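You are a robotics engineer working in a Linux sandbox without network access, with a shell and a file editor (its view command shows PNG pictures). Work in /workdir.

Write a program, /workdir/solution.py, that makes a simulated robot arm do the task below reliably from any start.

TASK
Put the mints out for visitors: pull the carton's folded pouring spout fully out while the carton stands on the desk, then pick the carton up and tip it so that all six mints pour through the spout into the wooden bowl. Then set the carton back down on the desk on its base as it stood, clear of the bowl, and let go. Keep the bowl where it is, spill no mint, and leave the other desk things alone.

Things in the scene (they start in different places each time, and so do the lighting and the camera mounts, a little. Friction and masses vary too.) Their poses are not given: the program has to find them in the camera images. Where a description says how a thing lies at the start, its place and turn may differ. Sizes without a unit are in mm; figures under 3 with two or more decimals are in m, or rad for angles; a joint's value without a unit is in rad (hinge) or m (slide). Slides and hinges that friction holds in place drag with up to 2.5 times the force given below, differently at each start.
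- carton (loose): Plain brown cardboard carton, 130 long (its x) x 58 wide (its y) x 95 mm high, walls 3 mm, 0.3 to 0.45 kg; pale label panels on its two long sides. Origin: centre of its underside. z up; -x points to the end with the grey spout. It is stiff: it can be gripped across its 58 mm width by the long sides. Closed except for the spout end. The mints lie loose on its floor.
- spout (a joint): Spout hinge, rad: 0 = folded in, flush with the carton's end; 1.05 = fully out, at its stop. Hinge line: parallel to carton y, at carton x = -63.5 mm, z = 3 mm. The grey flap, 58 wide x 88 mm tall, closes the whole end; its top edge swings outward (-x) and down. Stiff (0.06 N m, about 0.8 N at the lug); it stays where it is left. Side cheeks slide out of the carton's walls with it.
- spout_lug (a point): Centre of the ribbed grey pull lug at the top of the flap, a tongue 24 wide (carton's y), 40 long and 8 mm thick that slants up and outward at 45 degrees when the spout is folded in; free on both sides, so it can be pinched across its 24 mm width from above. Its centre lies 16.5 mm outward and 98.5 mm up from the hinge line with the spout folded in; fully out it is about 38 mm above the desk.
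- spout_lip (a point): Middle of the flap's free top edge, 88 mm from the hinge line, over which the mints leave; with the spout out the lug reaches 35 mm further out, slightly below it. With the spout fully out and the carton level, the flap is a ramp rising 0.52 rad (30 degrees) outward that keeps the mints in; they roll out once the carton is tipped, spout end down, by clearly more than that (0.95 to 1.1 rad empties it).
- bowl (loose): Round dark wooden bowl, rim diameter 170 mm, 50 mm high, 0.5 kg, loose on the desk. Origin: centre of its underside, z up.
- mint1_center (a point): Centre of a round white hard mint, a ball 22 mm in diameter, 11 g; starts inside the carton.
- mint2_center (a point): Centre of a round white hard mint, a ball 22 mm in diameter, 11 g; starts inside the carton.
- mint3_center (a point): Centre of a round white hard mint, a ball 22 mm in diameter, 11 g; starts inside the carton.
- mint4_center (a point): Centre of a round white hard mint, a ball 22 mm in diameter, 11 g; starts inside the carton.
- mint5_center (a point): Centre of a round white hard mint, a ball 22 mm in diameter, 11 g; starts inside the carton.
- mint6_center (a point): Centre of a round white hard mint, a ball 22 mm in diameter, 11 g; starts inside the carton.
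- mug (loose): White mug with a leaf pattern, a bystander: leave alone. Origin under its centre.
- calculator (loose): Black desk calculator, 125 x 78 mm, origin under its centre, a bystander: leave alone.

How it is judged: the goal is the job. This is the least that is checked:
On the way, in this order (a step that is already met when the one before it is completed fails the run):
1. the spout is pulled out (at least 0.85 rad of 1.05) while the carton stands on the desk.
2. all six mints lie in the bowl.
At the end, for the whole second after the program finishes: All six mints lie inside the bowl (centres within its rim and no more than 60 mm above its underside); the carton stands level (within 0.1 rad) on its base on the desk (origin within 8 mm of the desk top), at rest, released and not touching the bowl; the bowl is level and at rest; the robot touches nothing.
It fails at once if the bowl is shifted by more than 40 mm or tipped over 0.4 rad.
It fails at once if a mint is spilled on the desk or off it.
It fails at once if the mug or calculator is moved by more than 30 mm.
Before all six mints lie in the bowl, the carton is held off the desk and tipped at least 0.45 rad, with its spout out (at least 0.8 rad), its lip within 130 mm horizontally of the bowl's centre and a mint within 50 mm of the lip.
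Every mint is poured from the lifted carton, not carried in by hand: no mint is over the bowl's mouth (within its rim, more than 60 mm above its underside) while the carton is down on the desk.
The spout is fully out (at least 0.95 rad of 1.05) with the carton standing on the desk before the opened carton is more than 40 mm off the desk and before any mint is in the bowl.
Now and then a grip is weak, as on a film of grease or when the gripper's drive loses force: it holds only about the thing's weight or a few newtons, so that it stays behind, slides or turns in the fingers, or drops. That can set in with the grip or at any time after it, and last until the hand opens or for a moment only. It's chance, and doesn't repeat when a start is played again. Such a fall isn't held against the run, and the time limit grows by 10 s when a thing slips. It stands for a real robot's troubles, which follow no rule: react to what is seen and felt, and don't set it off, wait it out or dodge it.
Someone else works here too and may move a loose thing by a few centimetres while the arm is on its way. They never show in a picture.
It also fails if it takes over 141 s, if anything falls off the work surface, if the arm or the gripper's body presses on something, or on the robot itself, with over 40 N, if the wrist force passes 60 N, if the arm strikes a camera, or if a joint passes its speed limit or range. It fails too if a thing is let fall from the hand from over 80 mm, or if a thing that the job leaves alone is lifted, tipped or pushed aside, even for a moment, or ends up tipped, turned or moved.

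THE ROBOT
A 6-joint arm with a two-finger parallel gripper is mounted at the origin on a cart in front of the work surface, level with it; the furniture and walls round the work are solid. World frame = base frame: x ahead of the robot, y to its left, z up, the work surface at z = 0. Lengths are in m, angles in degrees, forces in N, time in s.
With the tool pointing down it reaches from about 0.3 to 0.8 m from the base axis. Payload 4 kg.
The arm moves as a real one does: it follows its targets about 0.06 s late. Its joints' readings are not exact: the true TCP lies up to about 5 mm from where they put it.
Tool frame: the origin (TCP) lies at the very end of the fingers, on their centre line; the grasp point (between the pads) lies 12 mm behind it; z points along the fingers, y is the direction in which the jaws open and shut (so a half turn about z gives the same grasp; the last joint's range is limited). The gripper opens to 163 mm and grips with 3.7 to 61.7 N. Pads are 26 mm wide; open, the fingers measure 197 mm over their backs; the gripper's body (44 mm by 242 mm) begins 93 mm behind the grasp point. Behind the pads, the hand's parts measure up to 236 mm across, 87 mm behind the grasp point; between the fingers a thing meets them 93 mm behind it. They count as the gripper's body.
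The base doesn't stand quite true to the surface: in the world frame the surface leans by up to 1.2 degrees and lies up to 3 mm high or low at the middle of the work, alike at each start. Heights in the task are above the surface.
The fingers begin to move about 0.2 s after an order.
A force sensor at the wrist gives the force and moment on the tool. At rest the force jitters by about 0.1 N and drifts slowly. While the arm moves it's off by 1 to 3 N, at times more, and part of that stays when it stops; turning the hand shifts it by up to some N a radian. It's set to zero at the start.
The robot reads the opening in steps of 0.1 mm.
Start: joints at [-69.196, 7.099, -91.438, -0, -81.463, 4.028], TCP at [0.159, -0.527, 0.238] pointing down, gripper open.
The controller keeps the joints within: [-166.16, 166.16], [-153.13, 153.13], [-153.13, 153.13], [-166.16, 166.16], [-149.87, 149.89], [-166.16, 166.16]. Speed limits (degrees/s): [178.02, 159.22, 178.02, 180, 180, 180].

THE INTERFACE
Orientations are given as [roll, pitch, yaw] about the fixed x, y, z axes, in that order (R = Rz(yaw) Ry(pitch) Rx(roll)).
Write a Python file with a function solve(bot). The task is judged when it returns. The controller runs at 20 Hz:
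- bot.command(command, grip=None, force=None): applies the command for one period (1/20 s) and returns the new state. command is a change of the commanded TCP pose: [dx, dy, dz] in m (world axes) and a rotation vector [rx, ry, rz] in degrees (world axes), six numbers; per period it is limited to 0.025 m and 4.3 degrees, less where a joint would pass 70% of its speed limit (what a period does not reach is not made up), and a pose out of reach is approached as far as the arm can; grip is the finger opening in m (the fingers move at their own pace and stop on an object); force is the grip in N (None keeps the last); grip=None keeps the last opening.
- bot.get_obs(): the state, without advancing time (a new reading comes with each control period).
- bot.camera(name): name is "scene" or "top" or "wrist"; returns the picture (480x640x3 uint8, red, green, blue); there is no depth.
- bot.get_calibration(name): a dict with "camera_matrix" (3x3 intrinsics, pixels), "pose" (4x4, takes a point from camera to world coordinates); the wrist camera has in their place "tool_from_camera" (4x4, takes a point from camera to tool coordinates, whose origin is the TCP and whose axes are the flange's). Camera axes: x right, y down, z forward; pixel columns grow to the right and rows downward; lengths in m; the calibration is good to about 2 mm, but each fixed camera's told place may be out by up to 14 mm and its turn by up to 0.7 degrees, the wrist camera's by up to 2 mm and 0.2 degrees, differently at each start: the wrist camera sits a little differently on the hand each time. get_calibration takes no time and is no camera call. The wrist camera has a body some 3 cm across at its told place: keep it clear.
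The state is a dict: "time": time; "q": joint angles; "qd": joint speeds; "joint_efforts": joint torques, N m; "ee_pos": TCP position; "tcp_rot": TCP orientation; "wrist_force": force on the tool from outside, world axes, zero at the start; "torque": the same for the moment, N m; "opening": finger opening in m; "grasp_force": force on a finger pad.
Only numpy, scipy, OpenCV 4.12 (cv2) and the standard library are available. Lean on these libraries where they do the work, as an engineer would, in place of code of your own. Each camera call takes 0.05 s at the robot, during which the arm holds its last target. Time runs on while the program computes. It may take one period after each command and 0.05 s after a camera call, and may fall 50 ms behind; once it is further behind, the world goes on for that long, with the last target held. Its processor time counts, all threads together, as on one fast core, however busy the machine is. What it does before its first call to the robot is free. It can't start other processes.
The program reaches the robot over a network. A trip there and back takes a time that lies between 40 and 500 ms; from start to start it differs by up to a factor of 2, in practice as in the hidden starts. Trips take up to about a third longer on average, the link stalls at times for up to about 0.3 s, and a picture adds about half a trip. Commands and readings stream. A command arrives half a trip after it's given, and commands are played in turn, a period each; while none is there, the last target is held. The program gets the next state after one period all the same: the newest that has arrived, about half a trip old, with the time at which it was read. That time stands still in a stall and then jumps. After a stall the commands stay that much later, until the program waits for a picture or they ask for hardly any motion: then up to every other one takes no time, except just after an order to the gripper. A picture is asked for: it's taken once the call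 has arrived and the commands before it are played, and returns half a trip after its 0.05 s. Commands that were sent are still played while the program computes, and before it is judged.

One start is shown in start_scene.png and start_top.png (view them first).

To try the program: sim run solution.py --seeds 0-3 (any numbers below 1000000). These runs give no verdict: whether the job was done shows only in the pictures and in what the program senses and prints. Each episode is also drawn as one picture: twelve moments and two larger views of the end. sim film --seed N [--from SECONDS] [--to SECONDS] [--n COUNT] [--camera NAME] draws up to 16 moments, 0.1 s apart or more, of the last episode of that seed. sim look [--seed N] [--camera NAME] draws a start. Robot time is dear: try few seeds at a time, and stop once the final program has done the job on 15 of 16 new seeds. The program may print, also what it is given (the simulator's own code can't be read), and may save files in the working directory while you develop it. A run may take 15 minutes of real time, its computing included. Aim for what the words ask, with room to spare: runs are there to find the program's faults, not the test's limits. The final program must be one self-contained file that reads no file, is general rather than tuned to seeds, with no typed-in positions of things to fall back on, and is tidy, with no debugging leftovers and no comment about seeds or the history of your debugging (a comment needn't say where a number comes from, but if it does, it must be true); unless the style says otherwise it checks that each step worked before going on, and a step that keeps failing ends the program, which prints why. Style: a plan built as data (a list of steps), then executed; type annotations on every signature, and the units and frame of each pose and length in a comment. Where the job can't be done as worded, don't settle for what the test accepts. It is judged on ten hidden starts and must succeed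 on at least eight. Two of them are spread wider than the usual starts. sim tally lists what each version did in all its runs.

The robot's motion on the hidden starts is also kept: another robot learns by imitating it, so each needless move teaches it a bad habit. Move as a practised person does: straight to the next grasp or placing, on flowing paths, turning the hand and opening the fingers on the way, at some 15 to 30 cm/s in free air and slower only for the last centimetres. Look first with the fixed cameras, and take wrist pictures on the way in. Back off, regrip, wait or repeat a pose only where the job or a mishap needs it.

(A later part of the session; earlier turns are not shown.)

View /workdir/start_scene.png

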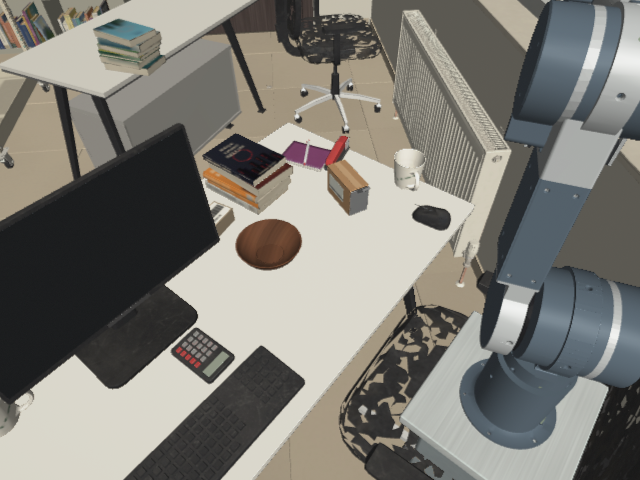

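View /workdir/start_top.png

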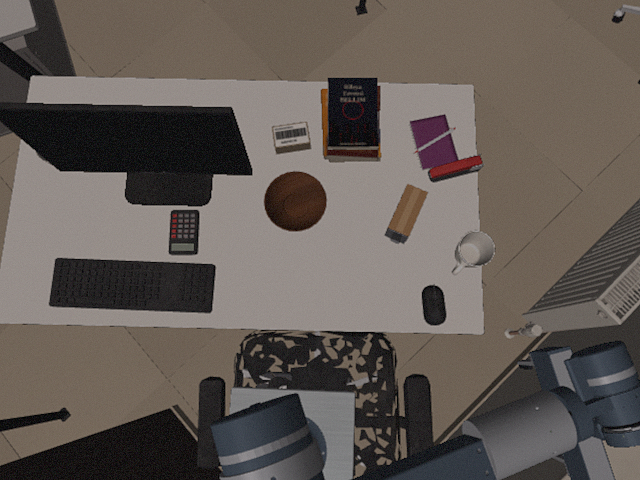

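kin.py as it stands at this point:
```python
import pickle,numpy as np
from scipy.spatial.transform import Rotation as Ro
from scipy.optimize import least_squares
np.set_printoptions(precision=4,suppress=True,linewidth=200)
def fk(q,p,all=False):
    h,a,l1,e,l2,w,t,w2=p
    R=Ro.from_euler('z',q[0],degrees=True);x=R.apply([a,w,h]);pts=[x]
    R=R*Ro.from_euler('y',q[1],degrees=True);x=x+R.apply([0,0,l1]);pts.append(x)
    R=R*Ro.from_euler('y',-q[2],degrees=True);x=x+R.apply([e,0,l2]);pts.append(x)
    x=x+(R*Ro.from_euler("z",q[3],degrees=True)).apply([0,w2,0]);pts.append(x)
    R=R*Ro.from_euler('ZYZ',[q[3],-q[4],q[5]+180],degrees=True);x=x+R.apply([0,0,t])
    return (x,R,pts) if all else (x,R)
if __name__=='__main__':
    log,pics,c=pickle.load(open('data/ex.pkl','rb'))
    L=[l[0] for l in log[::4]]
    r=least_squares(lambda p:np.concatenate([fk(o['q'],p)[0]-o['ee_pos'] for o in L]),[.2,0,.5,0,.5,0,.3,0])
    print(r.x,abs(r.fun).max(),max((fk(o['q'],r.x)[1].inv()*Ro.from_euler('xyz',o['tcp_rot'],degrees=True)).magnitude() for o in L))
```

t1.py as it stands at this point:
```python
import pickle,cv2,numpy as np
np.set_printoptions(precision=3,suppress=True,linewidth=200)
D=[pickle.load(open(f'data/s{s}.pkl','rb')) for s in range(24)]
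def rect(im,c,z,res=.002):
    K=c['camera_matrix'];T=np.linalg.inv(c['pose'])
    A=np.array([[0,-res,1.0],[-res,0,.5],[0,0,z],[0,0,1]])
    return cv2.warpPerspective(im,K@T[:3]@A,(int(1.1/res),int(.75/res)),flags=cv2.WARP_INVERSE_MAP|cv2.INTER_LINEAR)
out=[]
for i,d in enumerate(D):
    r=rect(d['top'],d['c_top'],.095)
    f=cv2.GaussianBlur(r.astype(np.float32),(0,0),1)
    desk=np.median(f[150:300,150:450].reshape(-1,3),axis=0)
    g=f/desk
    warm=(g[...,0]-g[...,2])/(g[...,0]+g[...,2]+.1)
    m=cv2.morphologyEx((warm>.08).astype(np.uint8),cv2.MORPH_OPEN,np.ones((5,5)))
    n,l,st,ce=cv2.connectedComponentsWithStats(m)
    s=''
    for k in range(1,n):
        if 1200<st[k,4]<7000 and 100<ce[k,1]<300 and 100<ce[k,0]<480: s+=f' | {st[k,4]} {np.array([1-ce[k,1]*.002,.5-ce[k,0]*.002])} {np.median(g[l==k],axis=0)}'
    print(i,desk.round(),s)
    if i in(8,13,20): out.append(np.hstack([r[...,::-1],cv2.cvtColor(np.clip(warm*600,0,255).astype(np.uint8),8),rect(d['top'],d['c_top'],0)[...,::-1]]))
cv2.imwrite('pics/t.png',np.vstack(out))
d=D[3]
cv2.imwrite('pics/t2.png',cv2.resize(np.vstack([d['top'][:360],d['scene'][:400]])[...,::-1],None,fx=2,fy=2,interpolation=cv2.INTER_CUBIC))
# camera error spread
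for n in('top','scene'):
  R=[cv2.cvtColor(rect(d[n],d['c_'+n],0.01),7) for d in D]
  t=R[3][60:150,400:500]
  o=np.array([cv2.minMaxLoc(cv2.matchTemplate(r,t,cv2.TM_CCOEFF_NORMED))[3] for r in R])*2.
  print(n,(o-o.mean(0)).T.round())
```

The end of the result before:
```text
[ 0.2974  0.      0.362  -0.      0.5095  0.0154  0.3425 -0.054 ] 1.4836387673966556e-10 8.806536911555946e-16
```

```bash
cd /workdir; cat > solution.py <<'E'
"""Pull a carton's spout out, pour its mints into a bowl and stand the carton back in its place.

Units: lengths in m, angles in rad, forces in N, times in s, picture coordinates in px.

A Pose is [x, y, z, yaw, pitch], with the orientation Rz(yaw) Ry(pitch), in the world frame unless
its comment names another. The frames:
  carton  origin at the centre of its underside, z up, -x to the spout; negative pitch pours
  flap    origin on the spout's hinge, the carton's axes when the spout is folded in
  bowl    origin at the centre of its underside, z up
  hand    origin at the grasp point, z toward the wrist, y along the jaws' travel, x toward the
          camera; its pitch is called its lean
"""
from dataclasses import dataclass
from itertools import product
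from typing import Any, Callable, Optional, Sequence

import cv2
import numpy as np
from scipy import ndimage
from scipy.interpolate import BPoly
from scipy.optimize import least_squares
from scipy.spatial import cKDTree
from scipy.spatial.transform import Rotation

Array = np.ndarray
Pose = np.ndarray  # shape (..., 5), see above

# The things.
CARTON_SIZE = np.array([0.130, 0.058, 0.095])  # m, carton frame
CARTON_CENTRE = np.array([0, 0, 0.0475, 0, 0])  # Pose, carton frame
HINGE = np.array([-0.0635, 0, 0.003, 0, 0])  # Pose, carton frame
FLAP_SIZE = np.array([0.003, 0.058, 0.088])  # m, flap frame
FLAP_CENTRE = np.array([0, 0, 0.044, 0, 0])  # Pose, flap frame
LIP = np.array([0, 0, 0.088, 0, 0])  # Pose, flap frame
LUG_CENTRE = np.array([-0.0165, 0, 0.0985, 0, -np.pi / 4])  # Pose, flap frame; z along the lug
LUG_SIZE = np.array([0.008, 0.024, 0.040])  # m, in the axes of LUG_CENTRE
SPOUT_STOP = 1.05  # rad, hinge angle at the stop
SPOUT_OUT = 0.99  # rad, least measured hinge angle that counts as fully out
BOWL_RADIUS, BOWL_HEIGHT = 0.085, 0.050  # m, of the rim, bowl frame
MINT_RADIUS, MINT_COUNT = 0.011, 6  # m; number
CLUTTER_HEIGHT, SCREEN_HEIGHT = 0.11, 0.43  # m above the desk, allowed for desk things and monitor

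# The robot.
PAD_DEPTH = 0.012  # m from the TCP back to the grasp point
SHOULDER = np.array([0, 0, 0.2974])  # m, world frame
UPPER_ARM, FOREARM, WRIST_OFFSET, HAND_LENGTH = 0.362, 0.5095, 0.054, 0.3305  # m, link lengths
HAND_BALLS = np.array(  # [x, y, z, radius] in m, hand frame: gripper body, camera and wrist
    [[0, y, z, 0.03] for y in (-0.1, -0.05, 0, 0.05, 0.1) for z in (0.115, 0.15)]
    + [[0.074, 0, 0.161, 0.025], [0, 0, 0.24, 0.05], [0, 0, HAND_LENGTH, 0.065]])
WRIST_ROWS = 392  # px; lower rows of a wrist picture show only the gripper
PERIOD = 0.05  # s
FAST, SLOW = 0.27, 0.05  # m/s, in free air and on the last centimetres
ACCELERATION = 0.7  # m/s^2
TURN_RADIUS = 0.25  # m of travel that a turn of 1 rad counts as when a path is timed

# The way the job is done.
LUG_GRIP = np.array([-0.0215, 0, 0.1035, 0, 0])  # Pose, flap frame: on the lug's outer half
BODY_GRIP = np.array([-0.012, 0, 0.058, 0, 0])  # Pose, carton frame: a loose carton hangs spout up
LUG_OPENING, BODY_OPENING = 0.070, 0.105  # m between the pads on the way in and out
LUG_FORCE, BODY_FORCE, LANDING_FORCE = 12.0, 35.0, 12.0  # N of grip
BUMP_FORCE = 18.0  # N at the wrist that stops a move
CARRY_HEIGHT = 0.068  # m from the desk to the carried carton's underside
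LIP_HEIGHT, LIP_SETBACK = 0.078, 0.025  # m, pouring lip above the desk and short of the bowl's centre
POUR_TILT = 1.12  # rad
MAX_FAILURES = 3  # of any one step


class StepFailed(Exception):
    """A step's check did not pass; the message says why."""


# ---------------------------------------------------------------------------------------- geometry

def pose(x: Any = 0.0, y: Any = 0.0, z: Any = 0.0, yaw: Any = 0.0, pitch: Any = 0.0) -> Pose:
    """Pose(s) from numbers or arrays (m, rad), in the caller's frame."""
    return np.stack(np.broadcast_arrays(x, y, z, yaw, pitch), axis=-1).astype(float)


def pose_grid(**axes: Array) -> Pose:
    """Every combination of the given values (m, rad) of a Pose's components."""
    return pose(**dict(zip(axes, np.meshgrid(*axes.values())))).reshape(-1, 5)


def span(reach: float, step: float) -> Array:
    """Values from -reach to reach about step apart (both m or both rad)."""
    return np.linspace(-reach, reach, 2 * round(reach / step) + 1)


def rotation(frame: Pose) -> Array:
    """Rotation matrices (..., 3, 3) from the frame's axes to its parent's."""
    matrices = Rotation.from_euler("ZY", frame[..., 3:].reshape(-1, 2)).as_matrix()
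    return matrices.reshape(*frame.shape[:-1], 3, 3)


def place(frame: Pose, points: Array) -> Array:
    """Points (n, 3; m) of the frame(s) in the parent frame, shape (..., n, 3)."""
    return points @ rotation(frame).swapaxes(-1, -2) + frame[..., None, :3]


def compose(frame: Pose, local: Pose) -> Pose:
    """The parent-frame Pose of a yaw-free Pose given in the frame."""
    shift = (rotation(frame) @ local[..., :3, None])[..., 0]
    return frame + pose(*np.moveaxis(shift, -1, 0), pitch=local[..., 4])


def inverse(local: Pose) -> Pose:
    """The parent's Pose in the frame of a yaw-free Pose."""
    return compose(pose(pitch=-local[..., 4]), local * [-1, -1, -1, 0, 0])


def relative(frame: Pose, other: Pose) -> Pose:
    """A world Pose expressed in a frame of the same yaw."""
    return pose(*((other - frame)[:3] @ rotation(frame)), pitch=other[4] - frame[4])


def flap_pose(carton: Pose, angle: Any) -> Pose:
    """Pose(s) of the flap at hinge angle(s) in rad, in the frame the carton is given in."""
    return compose(carton, HINGE + pose(pitch=-angle))


def curve(*controls: Pose, samples: int = 60) -> Pose:
    """World Poses along the Bezier curve of the world control Poses."""
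    points = np.stack(np.broadcast_arrays(*controls))
    return BPoly(points[:, None], [0, 1])(np.linspace(0, 1, samples))


def unit(vectors: Array) -> Array:
    """The vectors scaled to length 1."""
    return vectors / (np.linalg.norm(vectors, axis=-1, keepdims=True) + 1e-12)


def ring(radius: float, height: float, count: int) -> Array:
    """Points (m) anticlockwise round a frame's z axis."""
    angle = np.linspace(0, 2 * np.pi, count, endpoint=False)
    return np.c_[radius * np.cos(angle), radius * np.sin(angle), np.full(count, height)]


# ------------------------------------------------------------------------------------------ vision

class View:
    """A picture, scaled so that the bare desk is white (1, 1, 1), and the camera that took it."""

    def __init__(self, picture: Array, intrinsics: Array, camera: Array) -> None:
        """intrinsics: 3x3 in px; camera: 4x4 in m, camera frame to world frame."""
        pixels = picture[::6, ::6].reshape(-1, 3)
        desk = np.median(pixels[pixels[:, 2] >= np.percentile(pixels[:, 2], 75)], axis=0)
        self.colour = cv2.GaussianBlur(picture / desk.astype(np.float32), (0, 0), 0.8)
        self.eye = camera[:3, 3]  # m, world frame
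        self.projection = intrinsics @ np.linalg.inv(camera)[:3]  # world m to px
        red, green, blue = cv2.split(self.colour)
        self.tan = np.clip(np.minimum(red - green, green - blue) / 0.14, 0, 1)
        self.warm = np.clip((red - blue) / (red + blue + 0.1) / 0.2, 0, 1)
        self.dark = np.clip((1 - green) / 0.6, 0, 1)

    def project(self, points: Array) -> Array:
        """Pixels (..., 2) of world points (..., 3; m)."""
        image = points @ self.projection[:, :3].T + self.projection[:, 3]
        return image[..., :2] / np.maximum(image[..., 2:], 1e-3)

    def read(self, layer: Array, points: Array) -> Array:
        """A layer's values at world points (rows, columns, 3; m)."""
        return sample(layer, self.project(points))


def sample(layer: Array, pixels: Array) -> Array:
    """A layer's values at pixels (rows, columns, 2), NaN outside the picture."""
    return cv2.remap(layer, pixels.astype(np.float32), None, cv2.INTER_LINEAR,
                     borderValue=(np.nan,) * 3)


def box_outline(view: View, centre: Pose, size: Array, open_end: bool = False) -> Array:
    """Short anticlockwise segments (n, 2, 3; m, the box's frame) round the faces in view.

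    centre is the box's world Pose and size its extent in m; open_end leaves out the -x face.
    """
    eye = (view.eye - centre[:3]) @ rotation(centre)  # m, the box's frame
    edges = []
    for axis, side in product(range(3), (-1, 1)):
        if side * eye[axis] > size[axis] / 2 and not (open_end and (axis, side) == (0, -1)):
            loop = [tuple(np.roll([side, u, v * side], axis))
                    for u, v in ((1, 1), (-1, 1), (-1, -1), (1, -1))]
            edges += zip(loop, loop[1:] + loop[:1])
    segments = [np.empty((0, 2, 3))]
    for start, end in edges:
        if (end, start) not in edges:
            points = np.linspace(start, end, 19)[1:-1] * size / 2
            segments.append(np.stack([points[:-1], points[1:]], axis=1))
    return np.concatenate(segments)


def carton_outline(view: View, carton: Pose) -> Array:
    """Segments (m, carton frame) round the cardboard in view."""
    return box_outline(view, compose(carton, CARTON_CENTRE), CARTON_SIZE, True) + CARTON_CENTRE[:3]


def crossings(view: View, frame: Pose, segments: Array) -> tuple[Array, Array]:
    """Pixel midpoints and outward unit normals of outline segments (m) of a world frame."""
    start, end = (view.project(place(frame, segments[:, i])) for i in (0, 1))
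    return (start + end) / 2, unit(end - start)[..., ::-1] * [-1, 1]


def best_match(view: View, layer: Array, candidates: Pose, inner: Array, outer: Array) -> Pose:
    """The world Pose at which the layer is highest at inner and lowest at outer points (m)."""
    scores = []
    for batch in np.array_split(candidates, len(candidates) // 4000 + 1):
        inside, outside = np.hsplit(view.read(layer, place(batch, np.r_[inner, outer])), 2)
        scores.append(np.nansum(inside - outside - 0.2, axis=1))
    return candidates[np.argmax(np.concatenate(scores))]


def fit_outline(view: View, layer: Array, outline: Callable[[Pose], Array], guess: Pose,
                freedom: Pose) -> tuple[Pose, float]:
    """Snap an outline to the picture's edges; returns the world Pose and the share that matched.

    The layer is high inside the outline; freedom is the guess's uncertainty (m, rad; 0 = known).
    """
    change = np.zeros(5)  # in multiples of freedom
    for reach in (10, 5, 2.5, 2.5):  # px searched to either side
        estimate = guess + change * freedom
        segments = outline(estimate)
        middles, normals = crossings(view, estimate, segments)
        offsets = span(reach, 0.125)
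        probes = middles[:, None] + offsets[:, None] * normals[:, None]
        inside, outside = probes - normals[:, None], probes + normals[:, None]
        contrast = sample(layer, inside) - sample(layer, outside)
        found = contrast.max(axis=1) > 0.12
        if found.sum() < 8:
            return guess, 0.0
        if reach < 5:
            step = sample(view.colour, inside) - sample(view.colour, outside)
            contrast = np.linalg.norm(step, axis=2)
        edges = probes[found, contrast[found].argmax(axis=1)]

        def misfit(trial: Array) -> Array:
            """Distances to the edges in px, then the departure from the guess."""
            pixels = crossings(view, guess + trial * freedom, segments[found])[0]
            return np.r_[np.sum((pixels - edges) * normals[found], axis=1), 0.5 * trial]

        fit = least_squares(misfit, change, loss="cauchy", f_scale=reach / 4, max_nfev=12)
        change = fit.x
    return guess + change * freedom, float(np.sum(np.abs(fit.fun[:-5]) < 1.2) / len(segments))


def lid_points(margin: float) -> Array:
    """Points (m, carton frame) round the carton's top, margin m outside its edges."""
    half_x, half_y = CARTON_SIZE[:2] / 2 + margin
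    sides = product(np.linspace(-0.055, 0.055, 6), (-half_y, half_y), CARTON_SIZE[2:])
    ends = product((-half_x, half_x), np.linspace(-0.02, 0.02, 3), CARTON_SIZE[2:])
    return np.array([*sides, *ends])


def find_carton(view: View, candidates: Pose, freedom: Pose) -> Optional[Pose]:
    """The carton's world Pose near one of the candidates, or None; freedom as in fit_outline."""
    guess = best_match(view, view.tan, candidates, lid_points(-0.004), lid_points(0.004))
    carton, matched = fit_outline(view, view.warm, lambda at: carton_outline(view, at),
                                  guess, freedom)
    return carton if matched > 0.4 else None


def find_bowl(view: View, candidates: Pose) -> Optional[Pose]:
    """The bowl's world Pose near one of the candidates, or None."""
    wood = (view.dark + view.warm) / 2
    guess = best_match(view, wood, candidates, ring(BOWL_RADIUS - 0.007, BOWL_HEIGHT, 24),
                       ring(BOWL_RADIUS + 0.007, BOWL_HEIGHT, 24))
    rim = ring(BOWL_RADIUS, BOWL_HEIGHT, 160).reshape(-1, 2, 3)
    bowl, matched = fit_outline(view, wood, lambda _: rim, guess, pose(0.02, 0.02))
    return bowl if matched > 0.3 else None


def spout_angle(view: View, carton: Pose) -> float:
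    """The hinge angle (rad) at which the outlines of flap and lug lie on edges of the picture."""
    angles = np.arange(-0.02, SPOUT_STOP + 0.05, 0.01)
    scores = np.zeros(len(angles))
    for (centre, size), part in product(((FLAP_CENTRE, FLAP_SIZE), (LUG_CENTRE, LUG_SIZE)),
                                        np.array_split(np.arange(len(angles)), 14)):
        boxes = compose(flap_pose(carton, angles[part]), centre)
        middles, normals = crossings(view, boxes, box_outline(view, boxes.mean(axis=0), size))
        step = sample(view.dark, middles - normals) - sample(view.dark, middles + normals)
        grey = 1 - sample(view.tan, middles - 2 * normals)
        scores[part] += np.mean(np.nan_to_num(step * grey), axis=1)
    return float(angles[scores.argmax()])


def count_mints(view: View, bowl: Pose) -> int:
    """The number of mint-sized white spots in the bowl (a world Pose)."""
    cell = 0.001  # m per element of the plan view
    x, y = np.meshgrid(span(0.07, cell), span(0.07, cell))  # m, bowl frame
    plan = np.nan_to_num(view.read(view.colour, (bowl + pose(x, y, 2 * MINT_RADIUS))[..., :3]))
    white = plan.min(axis=2)
    width = 0.5 * MINT_RADIUS / cell
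    spots = -ndimage.gaussian_laplace(white, width) * width ** 2
    peaks = spots == ndimage.maximum_filter(spots, round(1.5 * MINT_RADIUS / cell))
    strengths = spots[peaks & (np.hypot(x, y) < 0.06)]
    return int(np.sum(strengths > max(0.08, 0.4 * strengths.max(initial=0))))


def work_area(cell: float) -> Pose:
    """World Poses (x rows, y columns) on the desk's plane in front of the robot, cell m apart."""
    return pose(*np.meshgrid(np.arange(0.25, 1.0, cell), span(0.7, cell), indexing="ij"))


def spot_carton(view: View) -> Optional[Pose]:
    """The standing carton's world Pose anywhere in the work area, or None."""
    spots = work_area(0.006)
    tan = np.nan_to_num(view.read(view.tan, spots[..., :3] + [0, 0, CARTON_SIZE[2]]))
    likely = spots.reshape(-1, 5)[np.argsort(cv2.blur(tan, (8, 8)), axis=None)[-250:]]
    candidates = likely[:, None] + pose(yaw=span(np.pi / 2, 0.08))
    carton = find_carton(view, candidates.reshape(-1, 5), pose(0.02, 0.02, yaw=0.2))
    if carton is None:
        return None
    ends = pose_grid(x=np.array([-0.075, 0.075]), y=span(0.008, 0.004), z=np.array([0.06, 0.1]))
    grey = view.read(view.dark * (1 - view.warm), place(carton, ends[:, :3])[None])[0]
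    if np.nansum(grey * ends[:, 0]) > 0:
        carton[3] -= np.copysign(np.pi, carton[3])
    return carton


def spot_bowl(view: View) -> Optional[Pose]:
    """The bowl's world Pose anywhere in the work area, or None."""
    spots = work_area(0.006)
    wood = np.nan_to_num(view.read(view.warm * view.dark, spots[..., :3] + [0, 0, BOWL_HEIGHT]))
    likely = np.argsort(cv2.blur(wood, (20, 20)), axis=None)[-4000:]
    return find_bowl(view, spots.reshape(-1, 5)[likely])


@dataclass(frozen=True)
class Obstacle:
    """Something to keep clear of: a footprint raised to a height."""
    footprint: cKDTree  # x, y in m, world frame
    height: float  # m, world frame

    def distance(self, points: Array) -> Array:
        """Distances in m from world points (..., 3; m); infinite when far."""
        across = self.footprint.query(points[..., :2], distance_upper_bound=0.13)[0]
        return np.hypot(across, np.maximum(points[..., 2] - self.height, 0))


def spot_obstacles(view: View, carton: Pose, bowl: Pose) -> list[Obstacle]:
    """All that is not bare desk, carton or bowl; the largest long black thing is the monitor."""
    points = work_area(0.01)[..., :3] + [0, 0, CLUTTER_HEIGHT]  # m, world frame
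    dark = np.nan_to_num(view.read(view.dark, points))
    clutter = ndimage.binary_opening(dark > 0.3, np.ones((2, 2)))
    for thing in (carton, bowl):
        clutter &= np.linalg.norm(points[..., :2] - thing[:2], axis=2) > 0.115
    labels, _ = ndimage.label(ndimage.binary_opening(dark > 0.75, np.ones((2, 28))))
    screen = labels == 1 + np.argmax(np.bincount(labels.ravel(), minlength=2)[1:])
    return [Obstacle(cKDTree(points[clutter][:, :2]), CLUTTER_HEIGHT),
            Obstacle(cKDTree(points[screen][:, :2]), SCREEN_HEIGHT)]


# ---------------------------------------------------------------------------------------- planning

def shortfall(value: Array, wanted: float, scale: float) -> Array:
    """A cost that is 0 from the wanted value up and 1 at scale below it (all in one unit)."""
    return (np.maximum(wanted - value, 0) / scale) ** 2


def crowding(centres: Array, radii: Any, obstacles: Sequence[Obstacle]) -> Array:
    """The cost of balls (centres (..., n, 3) and radii in m, world frame) near obstacles."""
    margins = (0.02, 0.05)  # m wanted from the clutter and from the monitor
    return sum(shortfall((obstacle.distance(centres) - radii).min(axis=-1), margin, 0.02)
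               for obstacle, margin in zip(obstacles, margins))


def awkwardness(hands: Pose, obstacles: Sequence[Obstacle]) -> Array:
    """The cost of world hand Poses near joint limits, the straight wrist or obstacles."""
    axes = rotation(hands)
    wrist = hands[..., :3] + HAND_LENGTH * axes[..., 2]  # m, world frame
    bend_axis = axes[..., 1]
    for _ in range(3):  # the forearm ends beside the wrist, along the axis the wrist bends about
        forearm_end = wrist + WRIST_OFFSET * bend_axis  # m, world frame
        reach = np.linalg.norm(forearm_end - SHOULDER, axis=-1, keepdims=True)  # m
        outward = unit(forearm_end - SHOULDER)
        upward = unit([0, 0, 1] - outward * outward[..., 2:])
        cosine = np.clip((reach ** 2 + FOREARM ** 2 - UPPER_ARM ** 2) / (2 * reach * FOREARM), -1, 1)
        forearm = cosine * outward - np.sqrt(1 - cosine ** 2) * upward
        bend_axis = unit(np.cross(axes[..., 2], forearm))
    bend = np.arccos(np.clip(-np.sum(forearm * axes[..., 2], axis=-1), -1, 1))  # rad, joint 5
    twist = np.arccos(np.clip(np.sum(bend_axis * axes[..., 1], axis=-1), -1, 1))  # rad, joint 6
    centres = np.concatenate([place(hands, HAND_BALLS[:, :3]), forearm_end[..., None, :]], axis=-2)
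    return (shortfall(reach[..., 0], 0.32, 0.02) + shortfall(-reach[..., 0], -0.81, 0.02)
            + shortfall(bend, 0.55, 0.1) + shortfall(-twist, -2.4, 0.15)
            + crowding(centres, np.r_[HAND_BALLS[:, 3], 0.07], obstacles))


def pull_path(carton: Pose, angles: Array, lean: Any) -> Pose:
    """World hand Poses holding the lug at the hinge angles; lean is in the flap frame (rad)."""
    return compose(flap_pose(carton, angles), LUG_GRIP + pose(pitch=lean))


def pour_path(bowl: Pose, yaw: Any, tilts: Any) -> Pose:
    """World carton Poses that keep the lip low over the bowl at a world yaw and tilts (rad)."""
    lip = compose(flap_pose(pose(), SPOUT_STOP), LIP) * [1, 1, 1, 0, 0]  # Pose, carton frame
    height = np.interp(tilts, [0, 0.5], [CARRY_HEIGHT + lip[2], LIP_HEIGHT])  # m above the desk
    lips = compose(pose(*bowl[:3], yaw), pose(LIP_SETBACK, 0, height, 0, -tilts))
    return compose(lips, inverse(lip))


def carry_path(standing: Pose, aloft: Pose, samples: int = 60) -> Pose:
    """World carton Poses that rise straight off the desk and swing over to the Pose aloft."""
    above = standing * [1, 1, 0, 1, 0] + pose(z=np.maximum(aloft[..., 2], standing[2]) + 0.008)
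    return curve(standing, above, above, above, aloft, samples=samples)


def choose_lug_lean(carton: Pose, angle: float, obstacles: Sequence[Obstacle]) -> float:
    """The lean (rad, flap frame) with which the hand best follows the flap from angle (rad) on."""
    leans = np.arange(0.1, 0.97, 0.03)
    hands = pull_path(carton, np.linspace(angle, SPOUT_STOP, 4)[:, None], leans)
    return float(leans[np.argmin(awkwardness(hands, obstacles).max(axis=0) + (leans - 0.6) ** 2)])


def choose_pour(carton: Pose, bowl: Pose, obstacles: Sequence[Obstacle]) -> tuple[float, float]:
    """The hand's lean on the carton (rad, carton frame) and the world yaw (rad) to pour at."""
    options = pose_grid(yaw=span(2.1, 0.15), pitch=np.arange(-0.2, 0.51, 0.1))
    turns, leans = options[:, 3], options[:, 4]
    pours = pour_path(bowl, carton[3] + turns, np.linspace(0, POUR_TILT, 4)[:, None])
    cartons = np.concatenate([carry_path(carton, pours[0], samples=9)[[0, 5, 6, 7]], pours])
    floor = place(cartons, pose(x=span(0.045, 0.045), z=0.025)[:, :3])  # m, world frame
    cost = (awkwardness(compose(cartons, BODY_GRIP + pose(pitch=leans)), obstacles).sum(axis=0)
            + crowding(floor, 0.04, obstacles).sum(axis=0))
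    travel = np.linalg.norm((pours[0] - carton)[:, :2], axis=1)  # m
    best = np.argmin(cost + (travel / TURN_RADIUS) ** 2 + 0.3 * turns ** 2 + (leans - 0.3) ** 2)
    return float(leans[best]), float(carton[3] + turns[best])


# ------------------------------------------------------------------------------------------ motion

class Arm:
    """The robot, driven along paths of world hand Poses."""

    def __init__(self, bot: Any) -> None:
        self.bot = bot
        self.state = bot.get_obs()
        self.tcp, self.turn = self.measured()  # the commanded TCP: m and Rotation, world frame

    def measured(self) -> tuple[Array, Rotation]:
        """The TCP's place (m) and orientation in the world frame as last read."""
        return (np.array(self.state["ee_pos"]),
                Rotation.from_euler("xyz", self.state["tcp_rot"], degrees=True))

    @property
    def hand(self) -> Pose:
        """The commanded world Pose of the hand."""
        yaw, pitch, _ = self.turn.as_euler("ZYX")
        return pose(*(self.tcp - self.turn.apply([0, 0, PAD_DEPTH])), yaw, pitch)

    def holds(self, width: float) -> bool:
        """Whether the jaws stand about width m apart."""
        return abs(self.state["opening"] - width) < 0.005

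    def hold_still(self, periods: int, opening: Optional[float] = None,
                   force: Optional[float] = None) -> None:
        """Keep the pose, optionally ordering an opening (m) and a grip force (N)."""
        for _ in range(periods):
            self.state = self.bot.command(np.zeros(6), grip=opening, force=force)

    def follow(self, path: Pose, speed: Any = FAST, soft_end: bool = False,
               opening: Optional[float] = None, end_force: Optional[float] = None,
               holding: Optional[float] = None, guarded: bool = True) -> None:
        """Run along world hand Poses from rest to rest, at up to speed (m/s; one, or one a Pose).

        soft_end slows the last centimetres, on which the grip changes to end_force (N). The jaws
        go to opening (m) on the way. Fails when the thing held (holding m wide) is lost, or on a
        bump if guarded.
        """
        steps = np.diff(path, axis=0) * [1, 1, 1, TURN_RADIUS, TURN_RADIUS]
        along = np.r_[0, np.cumsum(np.linalg.norm(steps, axis=1) + 1e-9)]  # m
        limit = np.where(soft_end & (along > along[-1] - 0.015), SLOW, speed)  # m/s
        limit[[0, -1]] = 0
        pace = np.sqrt(np.min(limit ** 2 + 2 * ACCELERATION * np.abs(along[:, None] - along), 1))
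        times = np.r_[0, np.cumsum(2 * np.diff(along) / (pace[1:] + pace[:-1]))]  # s
        ticks = np.linspace(0, times[-1], int(times[-1] / PERIOD) + 2)[1:]
        for hand in pose(*(np.interp(ticks, times, column) for column in path.T)):
            turn = Rotation.from_euler("ZYX", [hand[3], hand[4], np.pi])
            tcp = hand[:3] + turn.apply([0, 0, PAD_DEPTH])  # m, world frame
            change = np.r_[tcp - self.tcp, (turn * self.turn.inv()).as_rotvec(degrees=True)]
            ending = np.linalg.norm((hand - path[-1])[:3]) < 0.04
            self.state = self.bot.command(change, grip=opening, force=end_force if ending else None)
            self.tcp, self.turn = tcp, turn
            if holding is not None and not self.holds(holding):
                raise StepFailed("it slipped out of the fingers")
            if guarded and np.linalg.norm(self.state["wrist_force"]) > BUMP_FORCE:
                raise StepFailed("the hand bumped into something")

    def grasp(self, width: float, force: float) -> None:
        """Close with force (N) and check that the jaws stop on something width m wide."""
        for _ in range(50):
            self.hold_still(1, 0.0, force)
            if self.holds(width) and self.state["grasp_force"] > 0.6 * force:
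                return
            if self.state["opening"] < width / 2:
                break
        raise StepFailed(f"no firm grip: jaws at {1000 * self.state['opening']:.0f} mm "
                         f"with {self.state['grasp_force']:.0f} N")

    def release(self, opening: float) -> None:
        """Start opening to opening (m) and wait until the pads have let go."""
        free = min(self.state["opening"] + 0.003, opening - 0.003)  # m
        for _ in range(40):
            if self.state["opening"] > free:
                return
            self.hold_still(1, opening)
        raise StepFailed("the jaws do not open")

    def look(self, name: str) -> View:
        """Take a picture with the named camera."""
        calibration = self.bot.get_calibration(name)
        intrinsics = np.array(calibration["camera_matrix"])
        if name != "wrist":
            return View(self.bot.camera(name), intrinsics, np.array(calibration["pose"]))
        self.hold_still(2)
        picture = self.bot.camera(name)[:WRIST_ROWS]
        self.state = self.bot.get_obs()
        tcp, turn = self.measured()
        if np.linalg.norm(tcp - self.tcp) > 0.004 or (turn * self.turn.inv()).magnitude() > 0.02:
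            self.tcp, self.turn = tcp, turn  # the controller drops motion that it cannot make
        tool = np.eye(4)  # m, tool frame to world frame
        tool[:3, :3], tool[:3, 3] = turn.as_matrix(), tcp
        return View(picture, intrinsics, tool @ calibration["tool_from_camera"])


# ------------------------------------------------------------------------------------------- steps

@dataclass
class Job:
    """The arm and what is known so far."""
    arm: Arm
    carton: Optional[Pose] = None  # world frame, where it was last seen or put down
    home: Optional[Pose] = None  # world frame, where the carton stood when first picked up
    bowl: Optional[Pose] = None  # world frame
    bowl_from_top: Optional[Pose] = None  # world frame, as the top camera places the bowl
    top_error: Optional[Pose] = None  # world axes, to be added to what the top camera reports
    grip: Optional[Pose] = None  # carton frame, the hand on the carton
    obstacles: Sequence[Obstacle] = ()
    spout: float = 0.0  # rad, hinge angle
    pour_yaw: float = 0.0  # rad, world frame
    poured: bool = False


def survey(job: Job) -> None:
    """Find the carton, the bowl and the obstacles with the top camera."""
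    view = job.arm.look("top")
    job.carton, job.bowl = spot_carton(view), spot_bowl(view)
    job.bowl_from_top = job.bowl
    if job.carton is None or job.bowl is None:
        raise StepFailed("the carton or the bowl is not in sight")
    job.obstacles = spot_obstacles(view, job.carton, job.bowl)


def approach(job: Job) -> None:
    """Come in above the lug and measure the carton and the bowl with the wrist camera."""
    arm = job.arm
    bowl_side = relative(job.carton, job.bowl)[1]  # m, along the carton's y
    above = compose(job.carton, pose(-0.07, bowl_side - np.clip(bowl_side, -0.27, 0.27), 0.25))
    arm.follow(curve(arm.hand, above), opening=LUG_OPENING)
    view = arm.look("wrist")
    nearby = pose_grid(x=span(0.07, 0.005), y=span(0.07, 0.005), yaw=span(0.32, 0.08))
    carton = find_carton(view, job.carton + nearby, pose(0.02, 0.02, 0.01, 0.2, 0.005))
    if carton is None:
        raise StepFailed("the wrist camera does not find the carton")
    job.top_error = (carton - job.carton) * [1, 1, 1, 0, 0]
    job.carton, job.spout = carton, spout_angle(view, carton)
    expected = job.bowl + job.top_error
    bowl = find_bowl(view, expected + pose_grid(x=span(0.07, 0.005), y=span(0.07, 0.005)))
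    job.bowl = expected if bowl is None else bowl


def pull_spout(job: Job) -> None:
    """Pinch the lug and swing it, the hand turning with it, about the hinge to the stop."""
    arm = job.arm
    lean = choose_lug_lean(job.carton, job.spout, job.obstacles)
    path = pull_path(job.carton, np.linspace(job.spout, SPOUT_STOP + 0.02, 40), lean)
    arm.follow(curve(arm.hand, path[0] + pose(z=0.05), path[0]), soft_end=True, opening=LUG_OPENING)
    arm.grasp(LUG_SIZE[1], LUG_FORCE)
    arm.follow(path, speed=0.17, soft_end=True, holding=LUG_SIZE[1])
    arm.release(BODY_OPENING)


def check_spout(job: Job) -> None:
    """On the way over to the carton's body, see where it stands and that the spout is out."""
    arm = job.arm
    above = compose(job.carton, pose(-0.12, 0, 0.14, 0, -0.12))
    arm.follow(curve(arm.hand, arm.hand + pose(z=0.05), above), opening=BODY_OPENING)
    view = arm.look("wrist")
    nearby = pose_grid(x=span(0.05, 0.005), y=span(0.05, 0.005), yaw=span(0.32, 0.08))
    carton = find_carton(view, job.carton + nearby, pose(0.02, 0.02, 0.003, 0.2, 0.005))
    if carton is None:
        raise StepFailed("the wrist camera does not find the carton")
    job.carton, job.spout = carton, spout_angle(view, carton)
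    if job.spout < SPOUT_OUT:
        raise StepFailed(f"the spout is out by only {job.spout:.2f} rad")


def grip_carton(job: Job) -> None:
    """Grip the carton across its long sides."""
    arm = job.arm
    if job.home is None:
        job.home = job.carton
    lean, job.pour_yaw = choose_pour(job.carton, job.bowl, job.obstacles)
    job.grip = BODY_GRIP + pose(pitch=lean)
    hand = compose(job.carton, job.grip)
    arm.follow(curve(arm.hand, hand + pose(z=0.08), hand), soft_end=True, opening=BODY_OPENING)
    arm.grasp(CARTON_SIZE[1], BODY_FORCE)


def measure_grip(job: Job) -> None:
    """See with the wrist camera how the carton now sits in the fingers."""
    view, hand = job.arm.look("wrist"), job.arm.hand
    slips = pose_grid(x=span(0.04, 0.005), z=np.arange(-0.01, 0.05, 0.005), pitch=span(0.9, 0.06))
    carton = find_carton(view, compose(hand, inverse(job.grip + slips)),
                         pose(0.02, 0.02, 0.02, 0.01, 0.3))
    if carton is None:
        raise StepFailed("the carton is not seen in the fingers")
    job.grip = relative(carton, hand) * [1, 0, 1, 0, 1]


def carry(job: Job) -> None:
    """Lift the carton and bring its lip over the bowl."""
    path = carry_path(job.carton, pour_path(job.bowl, job.pour_yaw, 0.0))
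    job.arm.follow(compose(path, job.grip), speed=0.22, holding=CARTON_SIZE[1])
    measure_grip(job)


def pour(job: Job) -> None:
    """See that the bowl is still in its place, then tip the carton, slowly while the mints roll."""
    arm = job.arm
    nearby = pose_grid(x=span(0.06, 0.005), y=span(0.06, 0.005))
    seen = find_bowl(arm.look("top"), job.bowl_from_top + nearby)
    if seen is not None and np.linalg.norm(seen - job.bowl_from_top) > 0.008:
        job.bowl, job.bowl_from_top = seen + job.top_error, seen
    tilts = np.linspace(0, POUR_TILT, 60)
    path = compose(pour_path(job.bowl, job.pour_yaw, tilts), job.grip)
    path += np.interp(tilts, [0, 0.3], [1, 0])[:, None] * (arm.hand - path[0])
    speed = np.interp(tilts, [0.35, 0.5, 0.8, 0.95], [0.17, 0.08, 0.08, 0.14])  # m/s
    arm.follow(path, speed=speed, holding=CARTON_SIZE[1])
    arm.hold_still(4)
    measure_grip(job)


def set_down(job: Job) -> None:
    """Right the carton on the way back and stand it where it stood."""
    arm = job.arm
    tipped = compose(arm.hand, inverse(job.grip))
    level = pour_path(job.bowl, job.pour_yaw, 0.0) + pose(z=0.02)
    above = job.home + pose(z=CARRY_HEIGHT + 0.02)
    path = curve(tipped, level, above, above, above, job.home - pose(z=0.001))
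    arm.follow(compose(path, job.grip), soft_end=True, end_force=LANDING_FORCE,
               holding=CARTON_SIZE[1])
    job.carton = job.home


def check_mints(job: Job) -> None:
    """Count the mints in the bowl."""
    count = count_mints(job.arm.look("top"), job.bowl_from_top)
    job.poured = count >= MINT_COUNT


def let_go(job: Job) -> None:
    """Open the hand and draw it up clear of the carton."""
    arm = job.arm
    arm.release(BODY_OPENING)
    arm.follow(curve(arm.hand, arm.hand + pose(z=0.1)))


@dataclass(frozen=True)
class Step:
    """One step of the plan."""
    name: str
    action: Callable[[Job], None]


PLAN = [
    Step("survey", survey),
    Step("approach", approach),
    Step("pull spout", pull_spout),
    Step("check spout", check_spout),
    Step("grip carton", grip_carton),
    Step("carry", carry),
    Step("pour", pour),
    Step("set down", set_down),
    Step("check mints", check_mints),
    Step("let go", let_go),
]


def solve(bot: Any) -> None:
    """Execute the plan."""
    job = Job(Arm(bot))
    for step in PLAN:
        try:
            step.action(job)
        except StepFailed as failure:
            print(f"{step.name}: {failure}")
            return
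E
cat > t2.py <<'E'
import pickle,time,numpy as np,cv2
from solution import *
import kin
from scipy.optimize import least_squares
np.set_printoptions(precision=3,suppress=True,linewidth=200)
KP=[0.2974,0,0.362,0,0.5095,0.0154,0.3425,-0.054]
def ik(h,q0):
    R=Rotation.from_euler('ZYX',[h[3],h[4],np.pi]);p=h[:3]+R.apply([0,0,.012])
    def f(q):
        x,r=kin.fk(q,KP);return np.r_[x-p,(r*R.inv()).as_rotvec()*.3]
    return least_squares(f,q0,method='lm').x
if __name__=='__main__':
  ims=[]
  for s in range(24):
    d=pickle.load(open(f'data/s{s}.pkl','rb'));t=time.process_time()
    v=View(d['top'],d['c_top']['camera_matrix'],d['c_top']['pose']);c=spot_carton(v);b=spot_bowl(v);ob=spot_obstacles(v,c,b);t1=time.process_time()
    l=choose_lug_lean(c,0,ob);g,y=choose_pour(c,b,ob);t2=time.process_time()
    v2=View(d['scene'],d['c_scene']['camera_matrix'],d['c_scene']['pose']);c2=spot_carton(v2);b2=spot_bowl(v2)
    q=np.array([0,0,-100,0,-80,0.]);Q=[]
    for h in [*pull_path(c,np.linspace(0,1.05,3),l),compose(c,BODY_GRIP+pose(pitch=g)),*compose(pour_path(b,y,np.linspace(0,POUR_TILT,5)),BODY_GRIP+pose(pitch=g))]:
        q=ik(h,q);Q.append(q)
    Q=np.array(Q)
    print(s,c[[0,1,3]],b[:2],None if c2 is None else (c2-c)[[0,1,3]],None if b2 is None else (b2-b)[:2],'lug %.2f grip %.2f yaw %.2f t %.2f %.2f'%(l,g,y,t1-t,t2-t1),Q.min(0)[2:].round(),Q.max(0)[2:].round())
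    im=d['top'][...,::-1].copy()
    for o,col in zip(ob,((0,255,0),(0,0,255))):
        for p in v.project(np.c_[o.footprint.data,np.full(o.footprint.n,.11)]): cv2.circle(im,tuple(p.astype(int)),0,col)
    for cc in (c,pour_path(b,y,0.)):
        for p in crossings(v,cc,carton_outline(v,cc))[0]: cv2.circle(im,tuple(p.round().astype(int)),0,(255,0,0))
    ims.append(im[50:350,130:530])
  cv2.imwrite('pics/t.png',np.vstack([np.hstack(ims[i:i+4]) for i in range(0,24,4)]))
E
OMP_NUM_THREADS=1 OPENBLAS_NUM_THREADS=1 python3 t2.py
```

View /workdir/pics/t.png

```text
0 [ 0.595  0.012 -0.502] [ 0.544 -0.257] [-0.02  -0.    -0.007] [-0.022  0.004] lug 0.61 grip -0.10 yaw 0.85 t 0.07 0.03 [-138.  -35.  -99. -121.] [-75.  69. -39.  85.]
1 [ 0.51  -0.175  0.165] [0.637 0.067] [ 0.014 -0.007 -0.039] [ 0.01  -0.008] lug 0.88 grip 0.50 yaw -1.33 t 0.07 0.02 [-133.  -37. -108.  -44.] [-58.  25. -48. 108.]
2 [ 0.534 -0.176  0.181] [0.62  0.063] [-0.027  0.023  0.018] [-0.029  0.019] lug 0.91 grip 0.50 yaw -1.47 t 0.06 0.03 [-129.  -35. -111.  -42.] [-70.  26. -49. 114.]
3 [ 0.521 -0.184  0.248] [0.502 0.026] [0.002 0.015 0.021] [0.001 0.018] lug 0.94 grip 0.30 yaw -0.80 t 0.06 0.03 [-129.  -57. -110.  -48.] [-72.  10. -51. 103.]
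4 [ 0.576  0.065 -0.131] [ 0.542 -0.261] [ 0.005 -0.003 -0.006] [ 0.008 -0.009] lug 0.91 grip 0.00 yaw 1.07 t 0.07 0.02 [-132.   -5. -118. -120.] [-61.  60. -47.  31.]
5 [ 0.628 -0.269 -0.022] [ 0.58 -0.01] [ 0.014 -0.003  0.007] [0.005 0.002] lug 0.76 grip 0.40 yaw -1.22 t 0.07 0.03 [-118.  -46. -117.  -38.] [-42.  18. -41. 107.]
6 [0.539 0.106 0.104] [ 0.583 -0.137] [ 0.018  0.012 -0.027] [0.018 0.01 ] lug 0.64 grip 0.00 yaw 1.45 t 0.06 0.03 [-153.  -14. -101. -123.] [-77.  56. -34.  29.]
7 [ 0.634 -0.201  0.472] [0.646 0.002] [-0.019  0.008  0.02 ] [-0.019  0.009] lug 0.94 grip 0.40 yaw -1.33 t 0.07 0.03 [-104.  -44. -114.  -59.] [-49.  19. -54. 108.]
8 [0.498 0.156 0.625] [ 0.651 -0.209] [ 0.01  -0.001  0.023] [ 0.014 -0.006] lug 0.73 grip 0.10 yaw 1.67 t 0.06 0.03 [-146.   -8. -114. -121.] [-45.  49. -43. -10.]
9 [ 0.584 -0.243  0.247] [0.686 0.02 ] [-0.022  0.007 -0.012] [-0.025  0.008] lug 0.94 grip 0.50 yaw -1.40 t 0.06 0.03 [-113.  -44. -131.  -50.] [ 70.  34. -52.  82.]
10 [ 0.625  0.031 -0.048] [ 0.607 -0.288] [ 0.003  0.002 -0.025] [0.001 0.001] lug 0.76 grip -0.10 yaw 1.30 t 0.07 0.03 [-134.   -7. -114. -118.] [-57.  61. -37.  21.]
11 [ 0.587 -0.168 -0.308] [0.59  0.046] [ 0.011 -0.001 -0.011] [0.004 0.002] lug 0.70 grip 0.50 yaw -1.51 t 0.06 0.02 [-140.  -35. -109.    4.] [-60.  26. -33. 115.]
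12 [ 0.526 -0.189  0.013] [0.609 0.068] [ 0.001 -0.013 -0.032] [-0.003 -0.009] lug 0.91 grip 0.50 yaw -1.49 t 0.07 0.03 [-132.  -35. -113.  -29.] [-70.  26. -48. 115.]
13 [0.651 0.075 0.29 ] [ 0.559 -0.271] [-0.022 -0.013 -0.02 ] [-0.023 -0.011] lug 0.13 grip -0.20 yaw 1.04 t 0.06 0.03 [-157.  -42.  -98. -123.] [-80.  69.  26.  25.]
14 [ 0.513 -0.209 -0.01 ] [0.585 0.095] [-0.001  0.004 -0.025] [-0.001  0.003] lug 0.94 grip 0.50 yaw -1.66 t 0.06 0.03 [-132.  -31. -114.  -29.] [-70.  29. -50. 125.]
15 [ 0.627 -0.277 -0.213] [0.626 0.026] [-0.021 -0.001 -0.025] [-0.021 -0.002] lug 0.76 grip 0.40 yaw -1.26 t 0.06 0.03 [-122.  -44. -121.  -18.] [-38.  19. -38. 108.]
16 [ 0.501 -0.192 -0.118] [0.512 0.11 ] [-0.001  0.036 -0.056] [-0.001  0.027] lug 0.88 grip 0.50 yaw -1.32 t 0.07 0.03 [-139.  -35. -111.  -19.] [-75.  25. -47. 116.]
17 [ 0.553 -0.273 -0.166] [0.582 0.061] [ 0.03  -0.002  0.008] [0.024 0.002] lug 0.94 grip 0.50 yaw -1.52 t 0.06 0.03 [-123.  -34. -122.  -21.] [-51.  26. -49. 117.]
18 [ 0.486 -0.204  0.328] [0.565 0.108] [-0.007 -0.003 -0.003] [-0.009 -0.006] lug 0.94 grip 0.50 yaw -1.77 t 0.07 0.03 [-127.  -28. -105.  -59.] [-83.  30. -52. 131.]
19 [ 0.522 -0.16  -0.387] [0.622 0.062] [-0.013 -0.007 -0.014] [-0.023 -0.002] lug 0.94 grip 0.50 yaw -1.44 t 0.06 0.03 [-137.  -35. -117.    7.] [-68.  26. -49. 112.]
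20 [ 0.644 -0.046 -0.119] [ 0.615 -0.354] [ 0.006 -0.005 -0.024] [ 0.002 -0.006] lug 0.70 grip 0.30 yaw 1.38 t 0.06 0.03 [-134.  -18. -112. -116.] [-46.  41. -32.  16.]
21 [ 0.529 -0.085 -0.339] [ 0.652 -0.272] [-0.011 -0.018  0.003] [-0.011 -0.018] lug 0.94 grip 0.30 yaw 1.46 t 0.06 0.02 [-138.  -18. -116. -115.] [-49.  42. -50.  25.]
22 [ 0.578  0.002 -0.27 ] [ 0.59  -0.289] [-0.021  0.019 -0.015] [-0.02   0.025] lug 0.79 grip 0.10 yaw 1.23 t 0.06 0.03 [-138.  -12. -111. -117.] [-66.  53. -41.  42.]
23 [ 0.546  0.126 -0.159] [ 0.588 -0.258] [-0.012  0.015 -0.   ] [-0.009  0.016] lug 0.55 grip 0.00 yaw 1.34 t 0.06 0.03 [-150.  -40. -104. -120.] [-65.  56. -36.  82.]
```

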